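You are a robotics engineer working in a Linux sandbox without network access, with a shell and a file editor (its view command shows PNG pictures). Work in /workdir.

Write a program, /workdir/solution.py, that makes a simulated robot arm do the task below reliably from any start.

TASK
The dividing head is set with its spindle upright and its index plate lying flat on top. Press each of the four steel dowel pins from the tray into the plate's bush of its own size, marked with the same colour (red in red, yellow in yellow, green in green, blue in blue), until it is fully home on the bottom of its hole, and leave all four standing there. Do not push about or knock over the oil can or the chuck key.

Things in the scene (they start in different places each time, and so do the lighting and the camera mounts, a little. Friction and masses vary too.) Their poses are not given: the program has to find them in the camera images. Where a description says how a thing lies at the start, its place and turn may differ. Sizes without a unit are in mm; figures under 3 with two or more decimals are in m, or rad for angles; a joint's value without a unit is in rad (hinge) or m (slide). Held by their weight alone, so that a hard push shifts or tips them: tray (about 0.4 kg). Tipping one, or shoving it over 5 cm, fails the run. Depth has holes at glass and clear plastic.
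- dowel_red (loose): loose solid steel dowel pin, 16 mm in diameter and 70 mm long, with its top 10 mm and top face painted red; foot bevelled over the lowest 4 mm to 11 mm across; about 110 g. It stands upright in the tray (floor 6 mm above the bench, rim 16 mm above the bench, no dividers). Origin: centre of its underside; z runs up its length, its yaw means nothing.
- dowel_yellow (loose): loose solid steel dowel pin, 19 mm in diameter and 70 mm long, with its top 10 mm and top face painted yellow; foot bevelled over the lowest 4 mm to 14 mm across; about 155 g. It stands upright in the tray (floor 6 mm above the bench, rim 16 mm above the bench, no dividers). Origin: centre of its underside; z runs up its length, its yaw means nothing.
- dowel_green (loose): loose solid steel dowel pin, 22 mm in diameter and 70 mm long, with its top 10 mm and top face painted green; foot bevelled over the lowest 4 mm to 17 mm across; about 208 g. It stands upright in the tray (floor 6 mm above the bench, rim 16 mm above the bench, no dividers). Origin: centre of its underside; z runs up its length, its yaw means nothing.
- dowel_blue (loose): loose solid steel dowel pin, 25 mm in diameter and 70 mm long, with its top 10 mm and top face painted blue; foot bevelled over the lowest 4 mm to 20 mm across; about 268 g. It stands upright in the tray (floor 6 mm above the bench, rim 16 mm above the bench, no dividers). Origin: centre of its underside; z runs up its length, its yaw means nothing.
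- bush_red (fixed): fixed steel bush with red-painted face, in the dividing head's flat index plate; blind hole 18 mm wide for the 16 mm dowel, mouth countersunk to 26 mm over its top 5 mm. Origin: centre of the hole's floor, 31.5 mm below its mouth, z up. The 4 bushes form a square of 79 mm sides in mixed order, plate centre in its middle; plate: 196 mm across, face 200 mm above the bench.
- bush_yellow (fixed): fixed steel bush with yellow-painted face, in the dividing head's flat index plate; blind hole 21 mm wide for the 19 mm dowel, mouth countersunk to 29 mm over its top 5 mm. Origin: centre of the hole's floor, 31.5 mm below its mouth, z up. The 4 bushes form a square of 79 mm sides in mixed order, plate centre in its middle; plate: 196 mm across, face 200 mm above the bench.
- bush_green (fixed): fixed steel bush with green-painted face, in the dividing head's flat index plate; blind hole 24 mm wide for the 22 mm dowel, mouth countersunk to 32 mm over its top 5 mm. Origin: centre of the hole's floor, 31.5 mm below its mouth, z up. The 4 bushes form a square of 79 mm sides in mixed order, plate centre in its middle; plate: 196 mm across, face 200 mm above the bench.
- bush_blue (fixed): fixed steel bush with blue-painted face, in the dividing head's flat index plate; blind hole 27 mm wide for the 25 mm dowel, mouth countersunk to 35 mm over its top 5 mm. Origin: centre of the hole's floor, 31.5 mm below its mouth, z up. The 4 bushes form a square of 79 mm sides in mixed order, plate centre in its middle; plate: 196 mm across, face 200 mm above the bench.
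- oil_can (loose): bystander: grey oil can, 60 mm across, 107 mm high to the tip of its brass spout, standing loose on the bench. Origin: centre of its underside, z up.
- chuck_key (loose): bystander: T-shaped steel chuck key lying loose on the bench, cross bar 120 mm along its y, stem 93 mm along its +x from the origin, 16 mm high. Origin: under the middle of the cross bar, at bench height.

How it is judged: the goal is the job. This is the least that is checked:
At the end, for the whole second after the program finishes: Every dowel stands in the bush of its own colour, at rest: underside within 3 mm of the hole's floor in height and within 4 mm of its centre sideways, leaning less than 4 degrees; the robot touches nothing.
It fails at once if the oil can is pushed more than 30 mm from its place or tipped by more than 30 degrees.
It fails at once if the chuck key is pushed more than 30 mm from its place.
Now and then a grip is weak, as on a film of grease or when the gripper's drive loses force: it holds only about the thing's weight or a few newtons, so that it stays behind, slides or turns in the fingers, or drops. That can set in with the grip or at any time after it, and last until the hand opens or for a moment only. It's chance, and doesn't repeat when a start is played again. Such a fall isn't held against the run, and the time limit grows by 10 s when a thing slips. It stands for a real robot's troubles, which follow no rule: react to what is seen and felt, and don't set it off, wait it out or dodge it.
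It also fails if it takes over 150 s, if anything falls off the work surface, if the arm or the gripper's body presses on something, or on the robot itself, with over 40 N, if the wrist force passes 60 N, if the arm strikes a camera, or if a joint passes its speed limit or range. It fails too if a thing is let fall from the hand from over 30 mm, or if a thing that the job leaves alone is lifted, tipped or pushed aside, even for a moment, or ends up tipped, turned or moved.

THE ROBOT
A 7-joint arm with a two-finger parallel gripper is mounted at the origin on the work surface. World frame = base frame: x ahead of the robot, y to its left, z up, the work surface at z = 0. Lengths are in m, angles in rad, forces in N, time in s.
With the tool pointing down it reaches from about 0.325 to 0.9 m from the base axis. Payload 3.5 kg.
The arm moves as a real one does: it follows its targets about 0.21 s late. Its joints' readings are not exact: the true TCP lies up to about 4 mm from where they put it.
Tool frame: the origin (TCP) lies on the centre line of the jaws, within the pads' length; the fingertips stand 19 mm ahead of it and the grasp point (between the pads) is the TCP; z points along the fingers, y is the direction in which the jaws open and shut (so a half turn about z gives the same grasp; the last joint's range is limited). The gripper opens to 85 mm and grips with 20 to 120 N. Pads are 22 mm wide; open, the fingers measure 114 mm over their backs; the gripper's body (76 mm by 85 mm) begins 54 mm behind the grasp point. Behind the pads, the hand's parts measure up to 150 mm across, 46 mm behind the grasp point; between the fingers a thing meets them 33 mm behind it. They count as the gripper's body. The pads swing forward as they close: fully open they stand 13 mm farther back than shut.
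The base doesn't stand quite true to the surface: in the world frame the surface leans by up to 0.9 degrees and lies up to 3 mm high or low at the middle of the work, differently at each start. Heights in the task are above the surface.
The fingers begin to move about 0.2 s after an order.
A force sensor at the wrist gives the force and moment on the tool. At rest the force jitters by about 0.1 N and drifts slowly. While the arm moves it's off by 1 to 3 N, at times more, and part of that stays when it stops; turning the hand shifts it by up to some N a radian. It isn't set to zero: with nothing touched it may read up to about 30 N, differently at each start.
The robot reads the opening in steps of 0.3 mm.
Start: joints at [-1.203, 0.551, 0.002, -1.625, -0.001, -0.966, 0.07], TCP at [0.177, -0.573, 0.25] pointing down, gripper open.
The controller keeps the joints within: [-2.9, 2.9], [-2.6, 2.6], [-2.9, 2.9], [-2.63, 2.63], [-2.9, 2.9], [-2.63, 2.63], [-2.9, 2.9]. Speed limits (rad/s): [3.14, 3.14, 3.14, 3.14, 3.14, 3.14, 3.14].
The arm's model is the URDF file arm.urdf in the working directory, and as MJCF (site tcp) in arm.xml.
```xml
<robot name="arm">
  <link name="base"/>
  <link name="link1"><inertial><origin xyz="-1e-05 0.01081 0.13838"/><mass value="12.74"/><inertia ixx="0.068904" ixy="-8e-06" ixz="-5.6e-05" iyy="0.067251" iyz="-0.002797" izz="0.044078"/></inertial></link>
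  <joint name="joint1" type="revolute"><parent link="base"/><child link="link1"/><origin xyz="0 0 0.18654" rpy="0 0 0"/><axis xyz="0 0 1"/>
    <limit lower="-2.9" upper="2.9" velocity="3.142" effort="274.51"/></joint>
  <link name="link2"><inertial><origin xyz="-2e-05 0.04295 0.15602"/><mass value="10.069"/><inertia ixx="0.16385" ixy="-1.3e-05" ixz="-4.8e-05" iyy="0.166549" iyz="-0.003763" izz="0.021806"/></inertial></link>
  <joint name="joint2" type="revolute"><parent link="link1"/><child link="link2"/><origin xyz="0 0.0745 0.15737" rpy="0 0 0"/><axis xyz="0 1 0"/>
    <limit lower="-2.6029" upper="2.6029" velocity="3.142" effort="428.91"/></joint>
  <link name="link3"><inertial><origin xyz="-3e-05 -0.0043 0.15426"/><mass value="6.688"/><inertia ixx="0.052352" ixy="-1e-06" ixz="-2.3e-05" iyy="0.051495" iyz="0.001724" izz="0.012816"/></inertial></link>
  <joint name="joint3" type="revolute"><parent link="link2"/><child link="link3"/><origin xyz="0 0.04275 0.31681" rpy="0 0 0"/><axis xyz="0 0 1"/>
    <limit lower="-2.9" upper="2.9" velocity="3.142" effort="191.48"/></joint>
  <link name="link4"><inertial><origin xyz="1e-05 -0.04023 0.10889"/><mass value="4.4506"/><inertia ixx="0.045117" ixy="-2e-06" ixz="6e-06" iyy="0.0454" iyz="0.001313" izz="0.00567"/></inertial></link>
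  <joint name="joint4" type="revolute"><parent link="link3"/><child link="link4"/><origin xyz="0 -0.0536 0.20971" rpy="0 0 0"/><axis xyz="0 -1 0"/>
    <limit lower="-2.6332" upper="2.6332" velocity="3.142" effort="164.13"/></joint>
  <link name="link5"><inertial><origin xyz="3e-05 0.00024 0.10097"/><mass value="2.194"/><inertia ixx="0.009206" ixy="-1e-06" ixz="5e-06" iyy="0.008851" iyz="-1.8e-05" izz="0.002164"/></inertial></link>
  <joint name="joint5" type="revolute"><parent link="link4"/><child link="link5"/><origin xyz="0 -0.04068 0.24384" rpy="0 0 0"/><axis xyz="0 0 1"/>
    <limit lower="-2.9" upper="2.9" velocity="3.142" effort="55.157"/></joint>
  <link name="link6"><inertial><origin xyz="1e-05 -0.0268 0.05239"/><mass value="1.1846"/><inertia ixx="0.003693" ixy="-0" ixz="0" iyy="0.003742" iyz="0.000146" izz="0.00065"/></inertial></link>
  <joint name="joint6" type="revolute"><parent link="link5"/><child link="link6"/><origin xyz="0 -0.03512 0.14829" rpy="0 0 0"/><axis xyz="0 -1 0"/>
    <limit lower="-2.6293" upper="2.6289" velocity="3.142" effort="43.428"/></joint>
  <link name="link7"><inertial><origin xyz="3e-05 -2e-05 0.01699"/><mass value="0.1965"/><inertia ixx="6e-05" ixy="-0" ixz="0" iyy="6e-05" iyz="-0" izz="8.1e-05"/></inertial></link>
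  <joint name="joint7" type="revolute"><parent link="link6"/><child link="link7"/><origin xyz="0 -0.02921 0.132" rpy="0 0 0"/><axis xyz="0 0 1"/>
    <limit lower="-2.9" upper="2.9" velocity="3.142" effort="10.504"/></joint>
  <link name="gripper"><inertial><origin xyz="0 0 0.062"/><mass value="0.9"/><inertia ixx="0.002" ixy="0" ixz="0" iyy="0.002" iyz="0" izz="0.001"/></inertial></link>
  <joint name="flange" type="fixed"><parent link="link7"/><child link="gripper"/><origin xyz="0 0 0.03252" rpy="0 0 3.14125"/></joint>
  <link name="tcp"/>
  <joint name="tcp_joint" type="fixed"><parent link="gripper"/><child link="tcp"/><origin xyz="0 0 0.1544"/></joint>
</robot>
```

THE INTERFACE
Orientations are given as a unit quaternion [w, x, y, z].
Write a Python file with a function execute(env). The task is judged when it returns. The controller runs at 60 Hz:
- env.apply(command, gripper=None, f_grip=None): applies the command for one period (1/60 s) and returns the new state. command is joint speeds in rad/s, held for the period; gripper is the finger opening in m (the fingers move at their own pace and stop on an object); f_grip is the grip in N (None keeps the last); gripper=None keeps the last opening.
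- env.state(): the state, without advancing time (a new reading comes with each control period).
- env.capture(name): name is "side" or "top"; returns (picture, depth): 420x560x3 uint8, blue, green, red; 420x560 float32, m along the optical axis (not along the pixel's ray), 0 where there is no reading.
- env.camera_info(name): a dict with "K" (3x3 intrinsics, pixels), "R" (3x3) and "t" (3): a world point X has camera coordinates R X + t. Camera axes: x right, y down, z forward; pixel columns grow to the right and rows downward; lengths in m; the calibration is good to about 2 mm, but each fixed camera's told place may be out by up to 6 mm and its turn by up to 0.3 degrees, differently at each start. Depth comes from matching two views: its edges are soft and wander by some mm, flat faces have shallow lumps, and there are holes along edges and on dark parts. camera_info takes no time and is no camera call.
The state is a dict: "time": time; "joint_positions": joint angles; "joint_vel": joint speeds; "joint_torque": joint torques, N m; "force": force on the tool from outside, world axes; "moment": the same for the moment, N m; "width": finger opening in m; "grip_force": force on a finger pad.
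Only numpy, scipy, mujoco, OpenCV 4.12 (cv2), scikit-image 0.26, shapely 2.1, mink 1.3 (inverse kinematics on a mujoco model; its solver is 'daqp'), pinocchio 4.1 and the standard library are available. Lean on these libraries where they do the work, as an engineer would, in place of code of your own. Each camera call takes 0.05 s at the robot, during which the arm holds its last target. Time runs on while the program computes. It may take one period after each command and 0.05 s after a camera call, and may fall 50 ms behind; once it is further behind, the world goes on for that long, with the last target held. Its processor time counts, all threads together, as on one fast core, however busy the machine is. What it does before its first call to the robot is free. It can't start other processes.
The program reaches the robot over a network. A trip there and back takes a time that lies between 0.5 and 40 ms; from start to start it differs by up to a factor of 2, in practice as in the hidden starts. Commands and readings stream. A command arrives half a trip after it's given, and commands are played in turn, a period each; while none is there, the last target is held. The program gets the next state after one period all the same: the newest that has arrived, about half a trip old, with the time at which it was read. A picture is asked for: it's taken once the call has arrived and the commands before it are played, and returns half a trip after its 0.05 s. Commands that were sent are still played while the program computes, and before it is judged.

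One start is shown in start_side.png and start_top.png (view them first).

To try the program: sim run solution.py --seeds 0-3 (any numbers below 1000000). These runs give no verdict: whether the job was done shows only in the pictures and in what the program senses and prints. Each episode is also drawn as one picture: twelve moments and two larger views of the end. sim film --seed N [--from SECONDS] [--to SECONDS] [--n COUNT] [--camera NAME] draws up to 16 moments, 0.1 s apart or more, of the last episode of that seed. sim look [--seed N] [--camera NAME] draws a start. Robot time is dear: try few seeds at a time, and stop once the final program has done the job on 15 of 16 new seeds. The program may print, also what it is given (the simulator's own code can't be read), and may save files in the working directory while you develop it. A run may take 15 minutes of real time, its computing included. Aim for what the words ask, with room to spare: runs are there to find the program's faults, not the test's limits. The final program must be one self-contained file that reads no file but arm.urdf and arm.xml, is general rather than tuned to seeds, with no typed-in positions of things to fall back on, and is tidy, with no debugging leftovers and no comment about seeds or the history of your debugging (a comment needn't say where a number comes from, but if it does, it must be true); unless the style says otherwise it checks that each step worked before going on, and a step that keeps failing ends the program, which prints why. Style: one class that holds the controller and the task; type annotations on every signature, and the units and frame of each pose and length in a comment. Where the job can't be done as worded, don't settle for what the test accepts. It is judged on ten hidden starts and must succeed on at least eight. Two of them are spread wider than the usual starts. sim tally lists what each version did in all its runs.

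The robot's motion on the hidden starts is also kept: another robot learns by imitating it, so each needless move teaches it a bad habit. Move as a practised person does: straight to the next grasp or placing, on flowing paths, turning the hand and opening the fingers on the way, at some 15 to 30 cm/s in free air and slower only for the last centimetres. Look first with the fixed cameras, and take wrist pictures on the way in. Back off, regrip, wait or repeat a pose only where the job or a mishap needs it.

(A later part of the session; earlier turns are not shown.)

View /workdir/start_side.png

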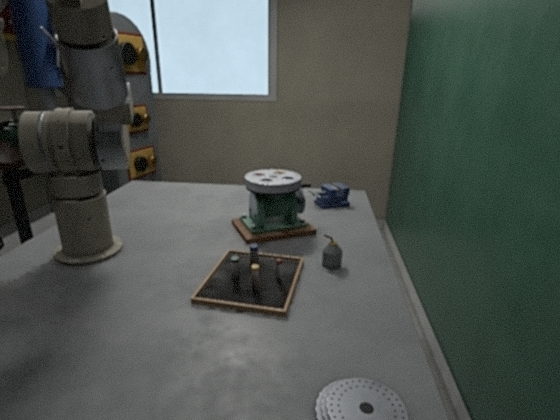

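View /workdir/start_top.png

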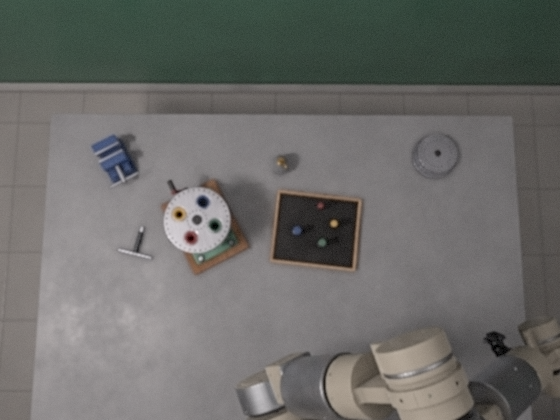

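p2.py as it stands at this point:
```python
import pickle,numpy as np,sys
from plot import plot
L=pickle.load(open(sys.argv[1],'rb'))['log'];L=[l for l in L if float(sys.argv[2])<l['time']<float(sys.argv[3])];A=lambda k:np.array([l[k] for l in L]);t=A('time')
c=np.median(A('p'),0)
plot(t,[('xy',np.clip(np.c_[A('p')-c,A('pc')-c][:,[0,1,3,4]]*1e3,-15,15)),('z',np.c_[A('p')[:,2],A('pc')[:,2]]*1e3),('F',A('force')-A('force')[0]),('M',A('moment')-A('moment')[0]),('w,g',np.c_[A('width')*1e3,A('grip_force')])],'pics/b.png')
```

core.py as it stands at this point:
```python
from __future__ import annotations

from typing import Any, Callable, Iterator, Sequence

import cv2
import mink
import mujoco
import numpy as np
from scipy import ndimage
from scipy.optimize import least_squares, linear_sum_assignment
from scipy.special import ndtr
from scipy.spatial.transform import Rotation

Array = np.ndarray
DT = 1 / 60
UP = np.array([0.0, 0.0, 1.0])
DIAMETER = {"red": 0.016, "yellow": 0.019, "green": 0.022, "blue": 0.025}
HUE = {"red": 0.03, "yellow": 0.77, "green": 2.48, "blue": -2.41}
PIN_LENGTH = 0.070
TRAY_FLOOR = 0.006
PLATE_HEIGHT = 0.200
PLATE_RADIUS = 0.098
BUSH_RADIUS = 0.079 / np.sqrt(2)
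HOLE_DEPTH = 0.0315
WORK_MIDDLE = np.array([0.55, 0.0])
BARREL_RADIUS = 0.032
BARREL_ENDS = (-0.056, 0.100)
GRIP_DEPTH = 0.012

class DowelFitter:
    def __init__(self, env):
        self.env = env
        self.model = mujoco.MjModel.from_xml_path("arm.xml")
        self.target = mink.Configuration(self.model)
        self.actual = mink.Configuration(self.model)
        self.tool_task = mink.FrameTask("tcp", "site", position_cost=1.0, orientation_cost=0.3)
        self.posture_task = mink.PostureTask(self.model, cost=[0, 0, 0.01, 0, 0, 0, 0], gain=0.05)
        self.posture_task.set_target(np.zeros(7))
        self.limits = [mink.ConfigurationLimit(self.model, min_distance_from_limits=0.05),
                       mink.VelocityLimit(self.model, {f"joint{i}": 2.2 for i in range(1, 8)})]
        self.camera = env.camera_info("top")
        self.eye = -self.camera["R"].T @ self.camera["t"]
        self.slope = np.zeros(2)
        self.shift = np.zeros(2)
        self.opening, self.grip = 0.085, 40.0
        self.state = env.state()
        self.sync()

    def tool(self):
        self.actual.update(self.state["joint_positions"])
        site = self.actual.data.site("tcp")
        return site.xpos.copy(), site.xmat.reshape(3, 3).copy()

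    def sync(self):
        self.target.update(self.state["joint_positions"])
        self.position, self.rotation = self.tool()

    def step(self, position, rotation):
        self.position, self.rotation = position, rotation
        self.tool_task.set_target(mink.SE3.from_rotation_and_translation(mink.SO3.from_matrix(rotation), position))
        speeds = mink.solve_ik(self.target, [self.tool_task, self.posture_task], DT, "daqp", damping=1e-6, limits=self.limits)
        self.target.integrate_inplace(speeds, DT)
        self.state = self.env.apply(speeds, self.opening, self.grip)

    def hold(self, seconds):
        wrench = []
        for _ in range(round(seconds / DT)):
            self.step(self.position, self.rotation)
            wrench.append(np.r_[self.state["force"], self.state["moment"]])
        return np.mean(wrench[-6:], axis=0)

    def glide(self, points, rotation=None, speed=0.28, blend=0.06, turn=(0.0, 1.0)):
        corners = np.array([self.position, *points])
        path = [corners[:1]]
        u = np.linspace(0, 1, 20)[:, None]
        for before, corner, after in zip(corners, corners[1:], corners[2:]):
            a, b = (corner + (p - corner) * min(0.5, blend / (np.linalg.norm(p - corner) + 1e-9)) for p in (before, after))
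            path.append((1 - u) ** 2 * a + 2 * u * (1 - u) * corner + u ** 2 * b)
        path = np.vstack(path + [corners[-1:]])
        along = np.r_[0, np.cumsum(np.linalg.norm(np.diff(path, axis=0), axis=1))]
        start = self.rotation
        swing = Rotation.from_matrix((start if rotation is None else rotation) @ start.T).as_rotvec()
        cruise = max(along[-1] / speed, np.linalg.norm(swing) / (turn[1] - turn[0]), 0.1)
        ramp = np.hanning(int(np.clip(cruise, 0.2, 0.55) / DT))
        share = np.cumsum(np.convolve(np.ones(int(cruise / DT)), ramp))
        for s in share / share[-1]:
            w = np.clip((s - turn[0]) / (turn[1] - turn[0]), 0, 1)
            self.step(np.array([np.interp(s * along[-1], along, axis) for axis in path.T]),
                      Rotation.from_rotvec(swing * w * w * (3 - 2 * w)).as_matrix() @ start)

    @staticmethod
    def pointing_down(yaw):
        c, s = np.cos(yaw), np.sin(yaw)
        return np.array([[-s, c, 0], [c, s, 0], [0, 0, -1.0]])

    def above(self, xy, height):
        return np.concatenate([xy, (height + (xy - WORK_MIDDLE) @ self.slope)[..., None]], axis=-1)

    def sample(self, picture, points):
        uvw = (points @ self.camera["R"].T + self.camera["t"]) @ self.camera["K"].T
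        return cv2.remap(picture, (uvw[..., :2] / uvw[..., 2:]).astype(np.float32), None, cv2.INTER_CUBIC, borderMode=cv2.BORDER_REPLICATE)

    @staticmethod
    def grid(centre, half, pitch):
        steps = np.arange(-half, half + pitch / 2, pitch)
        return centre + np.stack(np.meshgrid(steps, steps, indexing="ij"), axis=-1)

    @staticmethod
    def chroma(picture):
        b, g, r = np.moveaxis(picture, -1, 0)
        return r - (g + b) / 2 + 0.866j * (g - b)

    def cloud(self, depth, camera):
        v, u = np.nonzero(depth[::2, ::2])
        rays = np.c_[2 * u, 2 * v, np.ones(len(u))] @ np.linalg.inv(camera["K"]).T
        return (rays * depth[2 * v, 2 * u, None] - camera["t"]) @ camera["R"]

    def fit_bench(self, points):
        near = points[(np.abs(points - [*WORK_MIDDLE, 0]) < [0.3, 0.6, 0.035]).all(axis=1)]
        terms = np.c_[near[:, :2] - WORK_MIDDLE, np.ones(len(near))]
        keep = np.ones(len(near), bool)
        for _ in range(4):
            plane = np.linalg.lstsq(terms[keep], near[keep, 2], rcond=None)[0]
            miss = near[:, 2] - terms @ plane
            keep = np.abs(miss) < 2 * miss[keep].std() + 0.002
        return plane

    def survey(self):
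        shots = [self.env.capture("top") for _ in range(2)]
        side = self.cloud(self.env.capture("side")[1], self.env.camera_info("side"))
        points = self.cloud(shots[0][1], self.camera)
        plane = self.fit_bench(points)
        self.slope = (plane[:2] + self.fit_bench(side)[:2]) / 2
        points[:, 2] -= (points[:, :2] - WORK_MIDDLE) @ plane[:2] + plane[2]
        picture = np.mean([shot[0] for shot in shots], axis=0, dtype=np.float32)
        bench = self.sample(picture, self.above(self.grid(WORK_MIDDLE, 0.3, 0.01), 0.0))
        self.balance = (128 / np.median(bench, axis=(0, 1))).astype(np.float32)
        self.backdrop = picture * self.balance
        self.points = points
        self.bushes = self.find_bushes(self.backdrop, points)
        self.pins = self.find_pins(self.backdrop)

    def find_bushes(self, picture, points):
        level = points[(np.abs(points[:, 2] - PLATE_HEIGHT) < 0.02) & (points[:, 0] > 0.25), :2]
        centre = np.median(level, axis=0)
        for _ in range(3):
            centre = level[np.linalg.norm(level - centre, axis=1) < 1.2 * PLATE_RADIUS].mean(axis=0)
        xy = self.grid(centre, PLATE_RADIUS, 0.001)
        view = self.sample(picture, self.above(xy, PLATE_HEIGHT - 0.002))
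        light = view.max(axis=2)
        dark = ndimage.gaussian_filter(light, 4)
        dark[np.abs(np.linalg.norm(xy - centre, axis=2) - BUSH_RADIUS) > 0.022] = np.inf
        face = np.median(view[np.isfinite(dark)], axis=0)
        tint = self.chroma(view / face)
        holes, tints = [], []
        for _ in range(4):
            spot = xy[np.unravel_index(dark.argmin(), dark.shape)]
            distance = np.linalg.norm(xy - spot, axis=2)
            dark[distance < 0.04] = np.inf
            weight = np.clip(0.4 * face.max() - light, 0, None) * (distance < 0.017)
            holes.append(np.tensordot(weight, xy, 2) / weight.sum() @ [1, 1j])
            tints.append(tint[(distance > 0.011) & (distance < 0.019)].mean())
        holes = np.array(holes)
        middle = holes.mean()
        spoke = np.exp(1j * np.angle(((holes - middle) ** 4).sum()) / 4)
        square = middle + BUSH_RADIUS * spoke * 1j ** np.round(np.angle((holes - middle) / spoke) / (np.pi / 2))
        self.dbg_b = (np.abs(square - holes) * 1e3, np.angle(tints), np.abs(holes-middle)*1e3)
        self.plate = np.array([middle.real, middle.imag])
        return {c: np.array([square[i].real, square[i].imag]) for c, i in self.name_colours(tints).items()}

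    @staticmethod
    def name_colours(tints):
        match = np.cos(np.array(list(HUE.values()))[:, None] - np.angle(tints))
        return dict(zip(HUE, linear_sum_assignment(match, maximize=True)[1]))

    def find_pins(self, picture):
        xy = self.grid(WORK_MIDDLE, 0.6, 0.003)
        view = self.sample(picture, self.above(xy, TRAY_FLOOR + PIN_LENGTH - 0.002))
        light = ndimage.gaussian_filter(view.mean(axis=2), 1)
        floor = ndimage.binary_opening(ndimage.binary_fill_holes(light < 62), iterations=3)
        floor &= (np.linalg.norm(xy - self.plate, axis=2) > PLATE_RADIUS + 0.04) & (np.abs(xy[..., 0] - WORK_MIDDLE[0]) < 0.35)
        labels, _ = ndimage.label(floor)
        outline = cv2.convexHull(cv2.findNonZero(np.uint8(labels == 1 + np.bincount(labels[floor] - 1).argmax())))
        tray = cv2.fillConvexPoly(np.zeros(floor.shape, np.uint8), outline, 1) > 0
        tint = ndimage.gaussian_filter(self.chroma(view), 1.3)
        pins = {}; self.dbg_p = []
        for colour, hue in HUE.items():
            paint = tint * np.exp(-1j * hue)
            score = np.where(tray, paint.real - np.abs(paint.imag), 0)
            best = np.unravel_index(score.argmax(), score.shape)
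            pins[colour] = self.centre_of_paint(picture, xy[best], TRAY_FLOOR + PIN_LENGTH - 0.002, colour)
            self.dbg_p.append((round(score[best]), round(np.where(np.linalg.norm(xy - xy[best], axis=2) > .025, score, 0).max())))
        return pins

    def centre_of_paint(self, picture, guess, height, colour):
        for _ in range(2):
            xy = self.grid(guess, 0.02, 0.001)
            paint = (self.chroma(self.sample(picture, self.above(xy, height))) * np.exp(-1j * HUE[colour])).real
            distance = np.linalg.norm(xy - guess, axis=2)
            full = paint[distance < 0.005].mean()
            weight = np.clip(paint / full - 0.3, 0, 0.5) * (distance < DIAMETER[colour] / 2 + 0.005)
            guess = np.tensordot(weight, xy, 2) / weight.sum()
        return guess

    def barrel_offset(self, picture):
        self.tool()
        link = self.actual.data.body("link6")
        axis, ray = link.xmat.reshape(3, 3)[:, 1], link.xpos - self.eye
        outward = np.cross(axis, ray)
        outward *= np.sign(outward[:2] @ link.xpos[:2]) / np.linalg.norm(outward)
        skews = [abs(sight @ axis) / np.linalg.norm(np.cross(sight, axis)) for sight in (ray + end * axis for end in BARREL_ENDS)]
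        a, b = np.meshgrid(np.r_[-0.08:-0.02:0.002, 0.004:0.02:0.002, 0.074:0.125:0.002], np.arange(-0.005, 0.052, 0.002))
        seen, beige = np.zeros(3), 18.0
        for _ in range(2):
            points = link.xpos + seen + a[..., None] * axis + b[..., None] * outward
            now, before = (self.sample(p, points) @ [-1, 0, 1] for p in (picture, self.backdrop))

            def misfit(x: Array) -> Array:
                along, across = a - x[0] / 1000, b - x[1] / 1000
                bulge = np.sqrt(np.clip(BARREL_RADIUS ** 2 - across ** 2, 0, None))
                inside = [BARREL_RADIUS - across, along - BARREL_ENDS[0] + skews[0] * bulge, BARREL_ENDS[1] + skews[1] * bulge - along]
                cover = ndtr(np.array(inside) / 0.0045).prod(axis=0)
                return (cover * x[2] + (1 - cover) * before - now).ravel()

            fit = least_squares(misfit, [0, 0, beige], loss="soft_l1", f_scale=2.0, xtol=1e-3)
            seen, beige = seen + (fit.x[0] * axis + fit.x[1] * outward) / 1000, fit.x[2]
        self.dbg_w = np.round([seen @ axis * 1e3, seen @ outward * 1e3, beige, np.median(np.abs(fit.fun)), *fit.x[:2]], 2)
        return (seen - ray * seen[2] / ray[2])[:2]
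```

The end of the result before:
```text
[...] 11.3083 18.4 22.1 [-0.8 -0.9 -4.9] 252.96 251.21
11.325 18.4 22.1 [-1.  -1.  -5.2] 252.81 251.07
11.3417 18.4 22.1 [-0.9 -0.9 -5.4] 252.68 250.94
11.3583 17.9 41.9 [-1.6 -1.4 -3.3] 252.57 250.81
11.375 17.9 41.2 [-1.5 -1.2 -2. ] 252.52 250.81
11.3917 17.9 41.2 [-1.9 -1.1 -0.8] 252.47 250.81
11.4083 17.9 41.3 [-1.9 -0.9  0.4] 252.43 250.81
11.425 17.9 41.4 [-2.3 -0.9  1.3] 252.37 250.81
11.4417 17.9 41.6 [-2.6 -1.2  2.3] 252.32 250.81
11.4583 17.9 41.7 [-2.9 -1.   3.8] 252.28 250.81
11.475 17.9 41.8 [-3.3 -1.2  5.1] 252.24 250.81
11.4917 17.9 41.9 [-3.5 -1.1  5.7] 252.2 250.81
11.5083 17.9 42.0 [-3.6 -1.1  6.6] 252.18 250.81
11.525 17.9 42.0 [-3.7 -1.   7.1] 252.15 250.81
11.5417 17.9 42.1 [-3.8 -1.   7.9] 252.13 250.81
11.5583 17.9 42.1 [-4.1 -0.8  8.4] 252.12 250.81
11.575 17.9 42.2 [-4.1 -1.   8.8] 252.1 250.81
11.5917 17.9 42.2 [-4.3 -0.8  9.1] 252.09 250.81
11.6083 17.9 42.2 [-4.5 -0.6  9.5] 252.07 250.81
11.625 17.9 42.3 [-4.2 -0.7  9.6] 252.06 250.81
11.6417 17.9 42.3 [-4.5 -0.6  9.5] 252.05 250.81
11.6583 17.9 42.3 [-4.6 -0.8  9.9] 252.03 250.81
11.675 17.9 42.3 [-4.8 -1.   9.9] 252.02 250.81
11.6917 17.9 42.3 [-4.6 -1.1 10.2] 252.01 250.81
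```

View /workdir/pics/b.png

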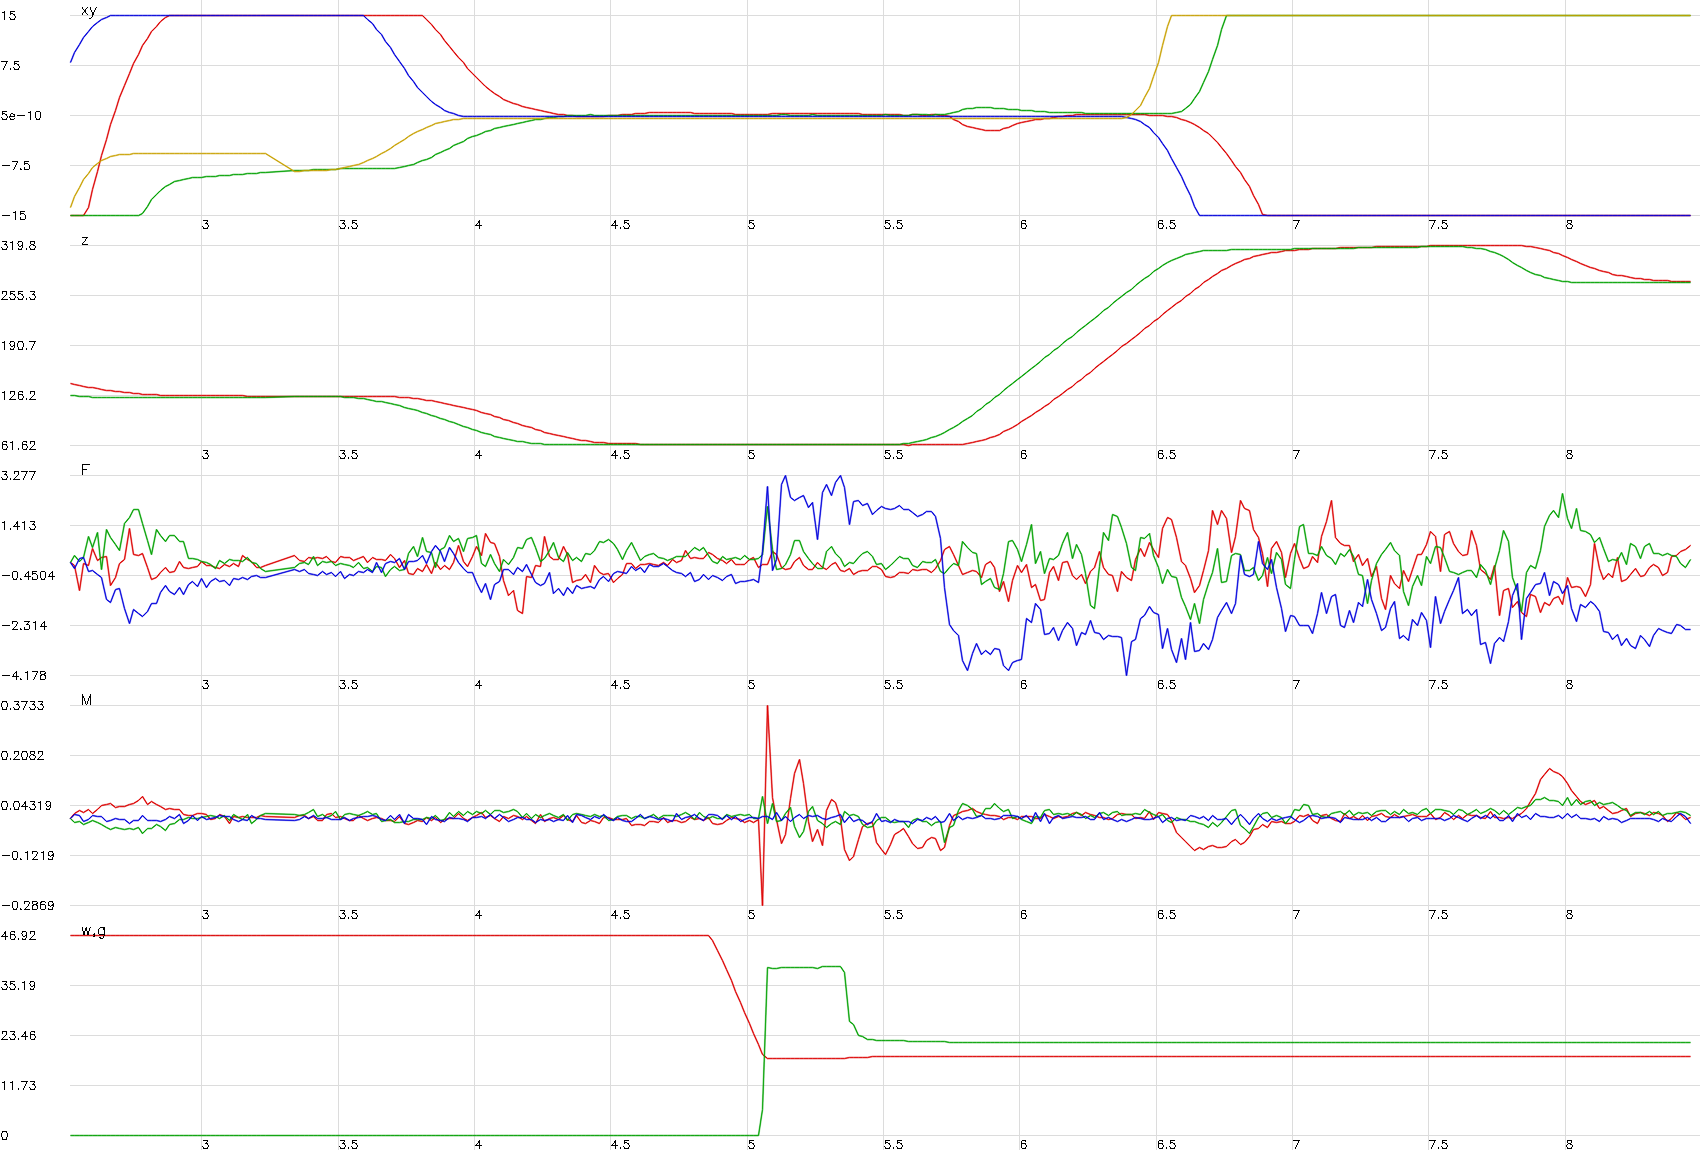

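```bash
cd /workdir; sed -i 's/^BARREL_RADIUS = 0.032/BARREL_RADIUS = 0.038/' core.py; cat > task.py <<'E'

    def choose_yaw(self, colour, waiting):
        now = np.arctan2(self.rotation[1, 1], self.rotation[0, 1])
        pin = self.pins[colour]
        swing = np.arctan2(pin[1], pin[0]) - np.arctan2(self.position[1], self.position[0])
        best = None
        for turn in np.radians(np.arange(-120, 121, 5)):
            if abs(self.target.q[6] + swing - turn) > 2.0: continue
            R = self.pointing_down(now + turn)[:2, :2]
            gaps = [np.linalg.norm(np.clip(np.abs((self.pins[c] - pin) @ R) - [0.014, DIAMETER[colour] / 2 + 0.029], 0, None)) - DIAMETER[c] / 2 for c in waiting if c != colour]
            score = min(gaps + [0.016]) - 0.002 * abs(turn)
            if best is None or score > best[0]: best = (score, now + turn)
        return best[1]

    def press(self, mouth):
        lag = deque([self.position[2]] * 14, maxlen=14)
        recent = deque(maxlen=8)
        rest = None; firm = 0
        for tick in range(600):
            depth = mouth - self.tool()[0][2]
            wrench = np.r_[self.state["force"], self.state["moment"]]
            if depth < -0.003 or rest is None:
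                recent.append(wrench); rest = np.mean(recent, axis=0)
            load = wrench - rest
            side = load[:2]
            size = np.linalg.norm(side)
            p = self.position.copy()
            if size > 0.8: p[:2] += side / size * min(0.0014 * (size - 0.8), 0.012) * DT
            p[2] -= DT * np.interp(mouth - p[2], [0.024, 0.030], [0.018, 0.010])
            if load[2] > 3: p[2] = max(p[2], lag[0] - (14 - load[2]) / 10000)
            lag.append(p[2]); self.step(p, self.rotation)
            firm = firm + 1 if load[2] > 9 and size < 0.35 * load[2] else 0
            if firm > 14 or mouth - p[2] > HOLE_DEPTH + 0.005: break
        print('  press ticks', tick, 'depth', round(depth * 1e3, 1), load.round(2))
        return depth

    def run(self):
        self.survey()
        waiting = sorted(DIAMETER, key=lambda c: -self.bushes[c][1])
        first = True
        while waiting:
            c = waiting[0]
            R = self.pointing_down(self.choose_yaw(c, waiting))
            self.opening, self.grip = DIAMETER[c] + 0.024, 40
            height = TRAY_FLOOR + PIN_LENGTH - GRIP_DEPTH
            g = self.above(self.pins[c] + self.shift, height)
            if first:
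                self.glide([g + UP * 0.12, g + UP * 0.06], R, turn=(0, .85))
                self.hold(0.35)
                picture = self.env.capture("top")[0]; self.hold(2*DT); self.note('barrel', picture)
                o = self.barrel_offset(picture * self.balance); self.shift = -1.15 * o; self.sync()
                print('shift', self.shift * 1e3, self.dbg_w)
                g = self.above(self.pins[c] + self.shift, height)
                self.glide([g + UP * 0.045, g], R, speed=0.12)
            else:
                edge = self.above(self.plate + self.shift + 0.15 * (g[:2] - self.plate) / np.linalg.norm(g[:2] - self.plate), 0.29)
                self.glide([self.position + UP * 0.075, edge, g + UP * 0.11, g], R, turn=(0.1, 0.8))
            self.hold(0.1); self.opening = 0
            for _ in range(60):
                self.hold(DT)
                if self.state["grip_force"] > 25: break
            self.note('grasp', c)
            print(c, round(self.state['time'], 1), 'width', self.state['width'])
            h = self.above(self.bushes[c] + self.shift, PLATE_HEIGHT + PIN_LENGTH - GRIP_DEPTH)
            edge = self.above(self.plate + self.shift + 0.15 * (g[:2] - self.plate) / np.linalg.norm(g[:2] - self.plate), 0.325)
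            self.glide([g + UP * 0.14, edge, h + UP * 0.07, h + UP * 0.012])
            self.note('press', c)
            if self.state['width'] < 0.01: print('LOST'); self.glide([g + UP * .3, g+[0,-.25,.25]]); self.hold(.5); self.note('lost', [self.env.capture(n) for n in ('top','side')]); return
            self.press(h[2]); self.note('home', c)
            print('  moved', (self.tool()[0] - h) * 1e3)
            if first: self.shift += (self.position - h)[:2]
            first = False
            self.opening = DIAMETER[c] + 0.02
            self.hold(0.2)
            waiting.pop(0)
        self.glide([self.position + UP * 0.08]); self.hold(0.3)
E
cat > devtail.py <<'E'

import pickle as _pk
np.set_printoptions(precision=2,suppress=True,linewidth=170)
class Dev(DowelFitter):
    def note(s,k,v): s.notes.append((k,s.state,v,s.position.copy(),s.rotation.copy(),s.shift.copy()))
    def step(s,p,R):
        super().step(p,R);s.log.append(dict(s.state,pc=p.copy(),p=s.tool()[0],op=s.opening,fg=s.grip))
        if s.opening==0 and len(s.log)>3 and s.log[-3]['grip_force']>33 and s.state['grip_force']<28 and s.grip==40: s.grip=100;print('  WEAK at',s.state['time'],s.log[-1]['p'])
def execute(env):
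    r=Dev(env);r.log=[];r.notes=[]
    try:r.run()
    finally:
        k=int(abs(r.camera['t'][0])*1e6)%100000;print('id',k)
        _pk.dump(dict(log=r.log,notes=r.notes,I=r.camera,backdrop=r.backdrop,balance=r.balance,pins=r.pins,bushes=r.bushes,slope=r.slope),open(f'data/r{k}.pkl','wb'))
E
sed -i 's/^from typing/from collections import deque\nfrom typing/' core.py
cat core.py task.py devtail.py > dev.py; sim run dev.py --seeds 0-3
```

```text
seed 0: ran (39.7 s, 0.06 s of it while the program computed)
  peaks (forces smoothed over 0.04 s; joint_speed as a share of its limit): {'wrist_N': 17.09, 'joint_speed': 0.23}
  printed:
    shift [-4.67  0.39] [ 0.66  4.   17.2   0.88 -0.08 -0.04]
    green 4.8 width 0.02091
      press ticks 194 depth 31.7 [-2.69 -0.46 15.24 -0.06  0.67  0.01]
      moved [ -1.77  -2.74 -31.75]
    blue 14.1 width 0.02397
      press ticks 179 depth 31.1 [-2.89  0.58 14.76  0.05  0.77 -0.  ]
      moved [  0.72  -0.7  -31.13]
    red 23.0 width 0.014790000000000001
      press ticks 178 depth 31.0 [-3.15  0.05 16.22 -0.02  0.73  0.02]
      moved [  0.9   -0.99 -31.05]
    yellow 31.8 width 0.01785
      press ticks 177 depth 30.8 [-2.86 -0.04 15.64  0.03  0.74  0.01]
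      moved [  0.75  -0.48 -30.78]
    id 55308
seed 1: ran (43.05 s, 0.05 s of it while the program computed)
  peaks (forces smoothed over 0.04 s; joint_speed as a share of its limit): {'wrist_N': 17.94, 'joint_speed': 0.28}
  printed:
    shift [ 4.99 -7.58] [ 5.22 -5.51 12.46  0.85 -0.05  0.15]
    red 5.2 width 0.014790000000000001
      press ticks 189 depth 32.4 [-2.97 -1.18 15.06 -0.24  0.8  -0.  ]
      moved [  0.02   0.03 -32.44]
    green 15.4 width 0.02091
      press ticks 185 depth 31.9 [-3.02 -0.97 16.84 -0.28  0.67  0.01]
      moved [  0.08   0.16 -31.88]
    blue 25.2 width 0.02397
      press ticks 184 depth 31.4 [-3.23 -1.3  15.86 -0.48  0.74 -0.01]
      moved [  0.07  -0.04 -31.41]
    yellow 34.6 width 0.01785
      press ticks 185 depth 31.8 [-3.99 -0.87 17.95 -0.26  0.83 -0.01]
      moved [ -0.14   0.01 -31.76]
    id 80060
seed 2: ran (40.09 s, 0.06 s of it while the program computed)
  peaks (forces smoothed over 0.04 s; joint_speed as a share of its limit): {'wrist_N': 17.38, 'joint_speed': 0.25}
  printed:
    shift [-7.81  1.46] [ 1.57  6.61 17.18  0.89 -0.09 -0.03]
    red 4.7 width 0.014790000000000001
      WEAK at 4.9917 [ 0.52 -0.25  0.06]
      press ticks 177 depth 28.4 [-2.48 -0.86 16.22 -0.14  0.69  0.  ]
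      moved [ -2.23  -3.04 -28.43]
    blue 14.4 width 0.02397
      WEAK at 14.6583 [ 0.48 -0.31  0.06]
      press ticks 168 depth 28.6 [-2.32  0.08 14.79 -0.03  0.62 -0.01]
      moved [ -1.47   0.58 -28.64]
    yellow 23.5 width 0.01785
      press ticks 173 depth 30.0 [-3.35 -0.13 17.24 -0.1   0.77  0.01]
      moved [  0.1    0.21 -29.97]
    green 32.2 width 0.02091
      press ticks 177 depth 30.6 [-3.65 -0.07 16.15 -0.04  0.77  0.02]
      moved [  0.13   0.2  -30.62]
    id 41729
seed 3: ran (39.91 s, 0.11 s of it while the program computed)
  peaks (forces smoothed over 0.04 s; joint_speed as a share of its limit): {'wrist_N': 15.49, 'joint_speed': 0.29}
  printed:
    shift [-2.21  6.55] [-3.84  4.38 19.9   0.87 -0.26 -0.13]
    yellow 4.4 width 0.017595
      press ticks 164 depth 27.9 [-2.69  0.14 13.48 -0.03  0.64 -0.  ]
      moved [ -1.43  -0.05 -27.91]
    blue 14.0 width 0.023715
      press ticks 162 depth 27.6 [-2.75 -0.01 15.27 -0.12  0.65 -0.01]
      moved [ -0.53  -0.29 -27.62]
    green 23.3 width 0.020655
      press ticks 163 depth 27.8 [-2.81  0.62 13.5  -0.    0.66 -0.  ]
      moved [ -0.19   0.05 -27.82]
    red 32.2 width 0.014535000000000001
      press ticks 165 depth 28.3 [-3.07 -0.1  15.45 -0.02  0.68  0.  ]
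      moved [  0.16   0.1  -28.29]
    id 62022
seed 0 drawn, picture: /workdir/pics/film_12_0.png
seed 1 drawn, picture: /workdir/pics/film_12_1.png
seed 2 drawn, picture: /workdir/pics/film_12_2.png
seed 3 drawn, picture: /workdir/pics/film_12_3.png
4 run
```

```bash
cd /workdir; python p2.py data/r41729.pkl 2 23
```

View /workdir/pics/b.png

View /workdir/pics/film_12_2.png

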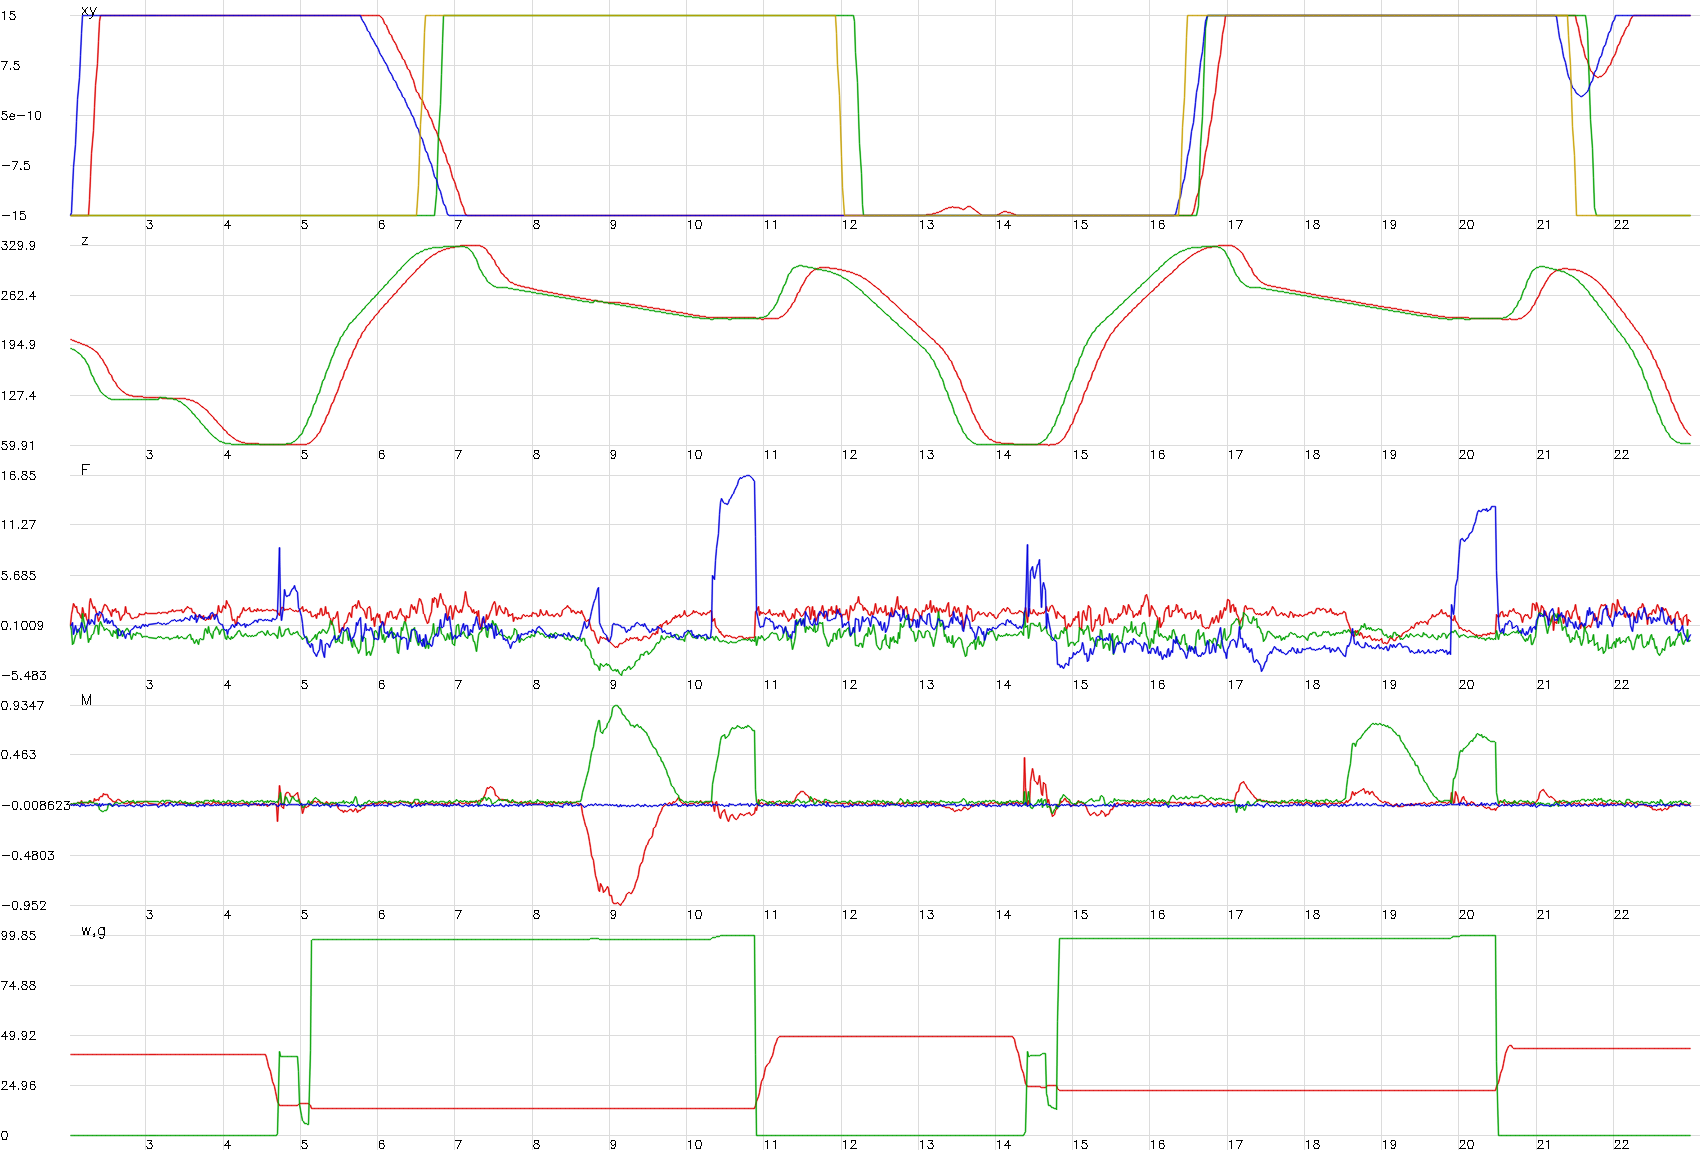

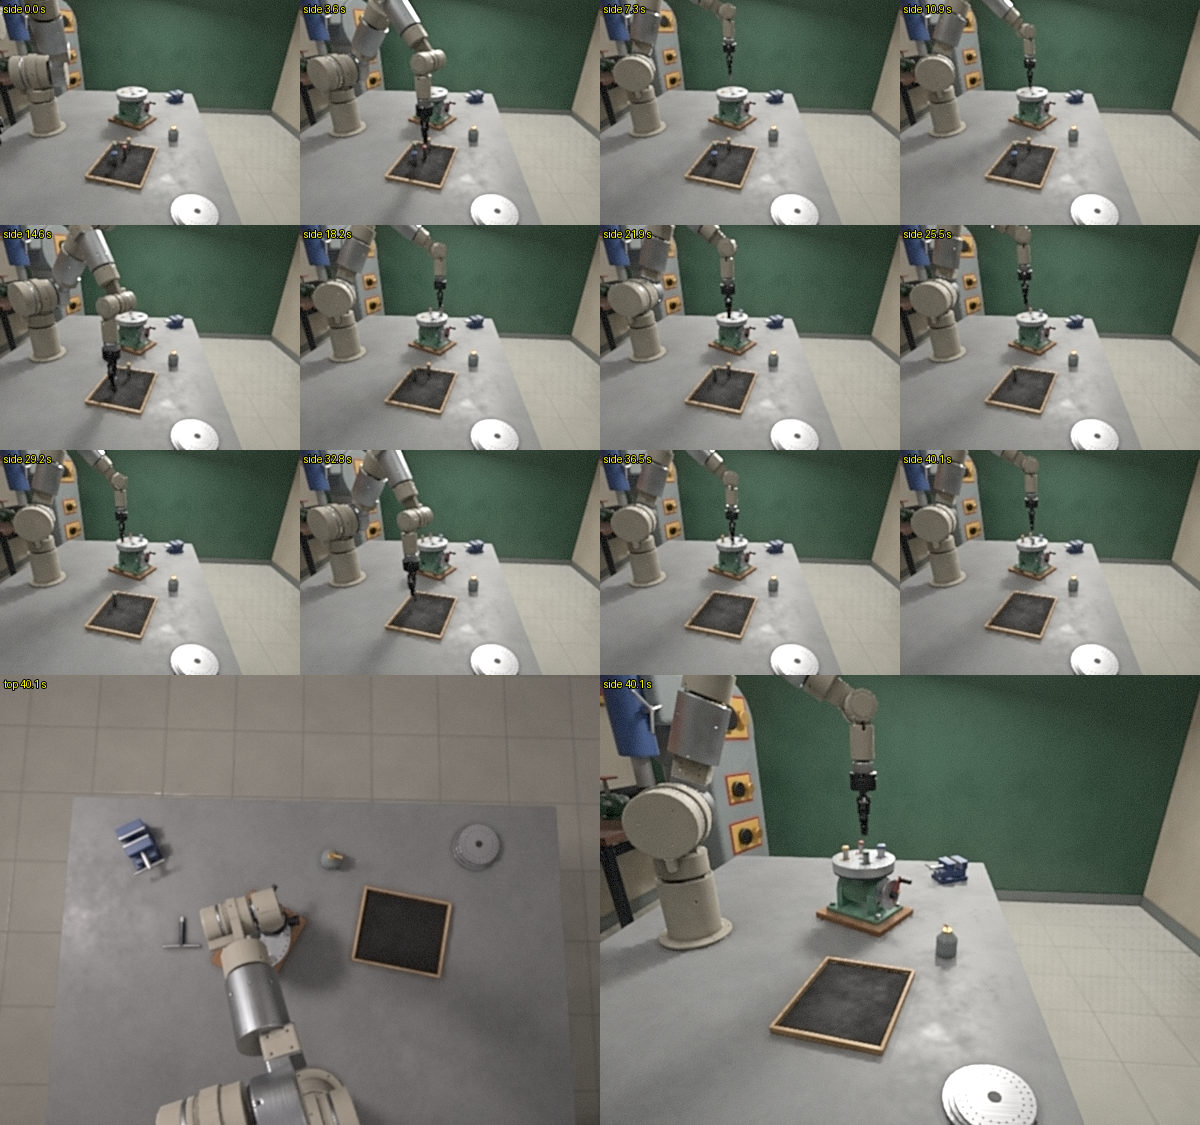

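```bash
cd /workdir; cat core.py task.py > ex3.py; cat >> ex3.py <<'E'
import pickle
def execute(env):
    r=DowelFitter(env);r.survey();shots=[];waiting=list(DIAMETER);s0=r.state
    for k,c in enumerate(list(np.random.permutation(waiting))):
        c=str(c)
        R=r.pointing_down(r.choose_yaw(c,waiting));r.opening=DIAMETER[c]+.024;g=r.above(r.pins[c]+r.shift,.064)
        if k==0:
            r.glide([g+UP*.12,g+UP*.06],R);r.hold(.35);p=env.capture('top')[0];r.hold(.04);r.shift=-1.15*r.barrel_offset(p*r.balance);r.sync();g=r.above(r.pins[c]+r.shift,.064);r.glide([g+UP*.045,g],R,speed=.12)
        else:r.glide([g+UP*.2,g],R,turn=(0,.7))
        r.hold(.1);r.opening=0;r.hold(.45)
        h=r.above(r.bushes[c]+r.shift,.258);edge=r.above(r.plate+r.shift+.15*(g[:2]-r.plate)/np.linalg.norm(g[:2]-r.plate),.325)
        n=[0];st=r.step;T=[32,60,92,125][k]
        def step(p,R):
            n[0]+=1
            if n[0]==T:r.opening=DIAMETER[c]+.004
            st(p,R)
        r.step=step;r.glide([g+UP*.14,edge,h+UP*.07,h+UP*.04]);r.step=st
        r.glide([r.position+UP*.05,np.array([.33,-.45,.3])]);r.hold(.4);waiting.remove(c)
        shots.append(dict(c=c,top=[env.capture('top') for _ in range(2)],side=env.capture('side'),s=r.state));print(c,r.state['time'])
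        k=int(abs(r.camera['t'][0])*1e6)%100000
        pickle.dump(dict(shots=shots,backdrop=r.backdrop,balance=r.balance),open(f'data/d{k}.pkl','wb'))
E
sim run ex3.py --seeds 0-2
cat > v6.py <<'E'
import pickle,glob,cv2,numpy as np
rows=[]
for f in sorted(glob.glob('data/d*.pkl')):
    S=pickle.load(open(f,'rb'))['shots'];s=S[-1]
    rows.append(np.hstack([cv2.resize(np.mean([a[0] for a in s['top']],0).astype(np.uint8)[150:320,130:430],None,fx=3.5,fy=3.5,interpolation=cv2.INTER_CUBIC),cv2.resize(s['side'][0][160:330,150:370],None,fx=3.5,fy=3.5,interpolation=cv2.INTER_CUBIC)]))
cv2.imwrite('pics/a.png',np.vstack(rows))
E
python v6.py
```

View /workdir/pics/a.png

```text
seed 0: ran (38.55 s, 0.06 s of it while the program computed)
  peaks (forces smoothed over 0.04 s; joint_speed as a share of its limit): {'wrist_N': 8.8, 'joint_speed': 0.24}
  printed:
    green 10.925
    blue 19.975
    red 28.6083
    yellow 37.0083
seed 1: ran (42.44 s, 0.05 s of it while the program computed)
  peaks (forces smoothed over 0.04 s; joint_speed as a share of its limit): {'wrist_N': 6.4, 'joint_speed': 0.23}
  printed:
    green 11.5417
    red 21.8167
    yellow 31.3417
    blue 40.85
seed 2: ran (39.27 s)
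  peaks (forces smoothed over 0.04 s; joint_speed as a share of its limit): {'wrist_N': 7.41, 'joint_speed': 0.22}
  printed:
    green 10.3
    blue 19.4417
    yellow 28.325
    red 37.6833
seed 0 drawn, picture: /workdir/pics/film_15_0.png
seed 1 drawn, picture: /workdir/pics/film_15_1.png
seed 2 drawn, picture: /workdir/pics/film_15_2.png
3 run
```

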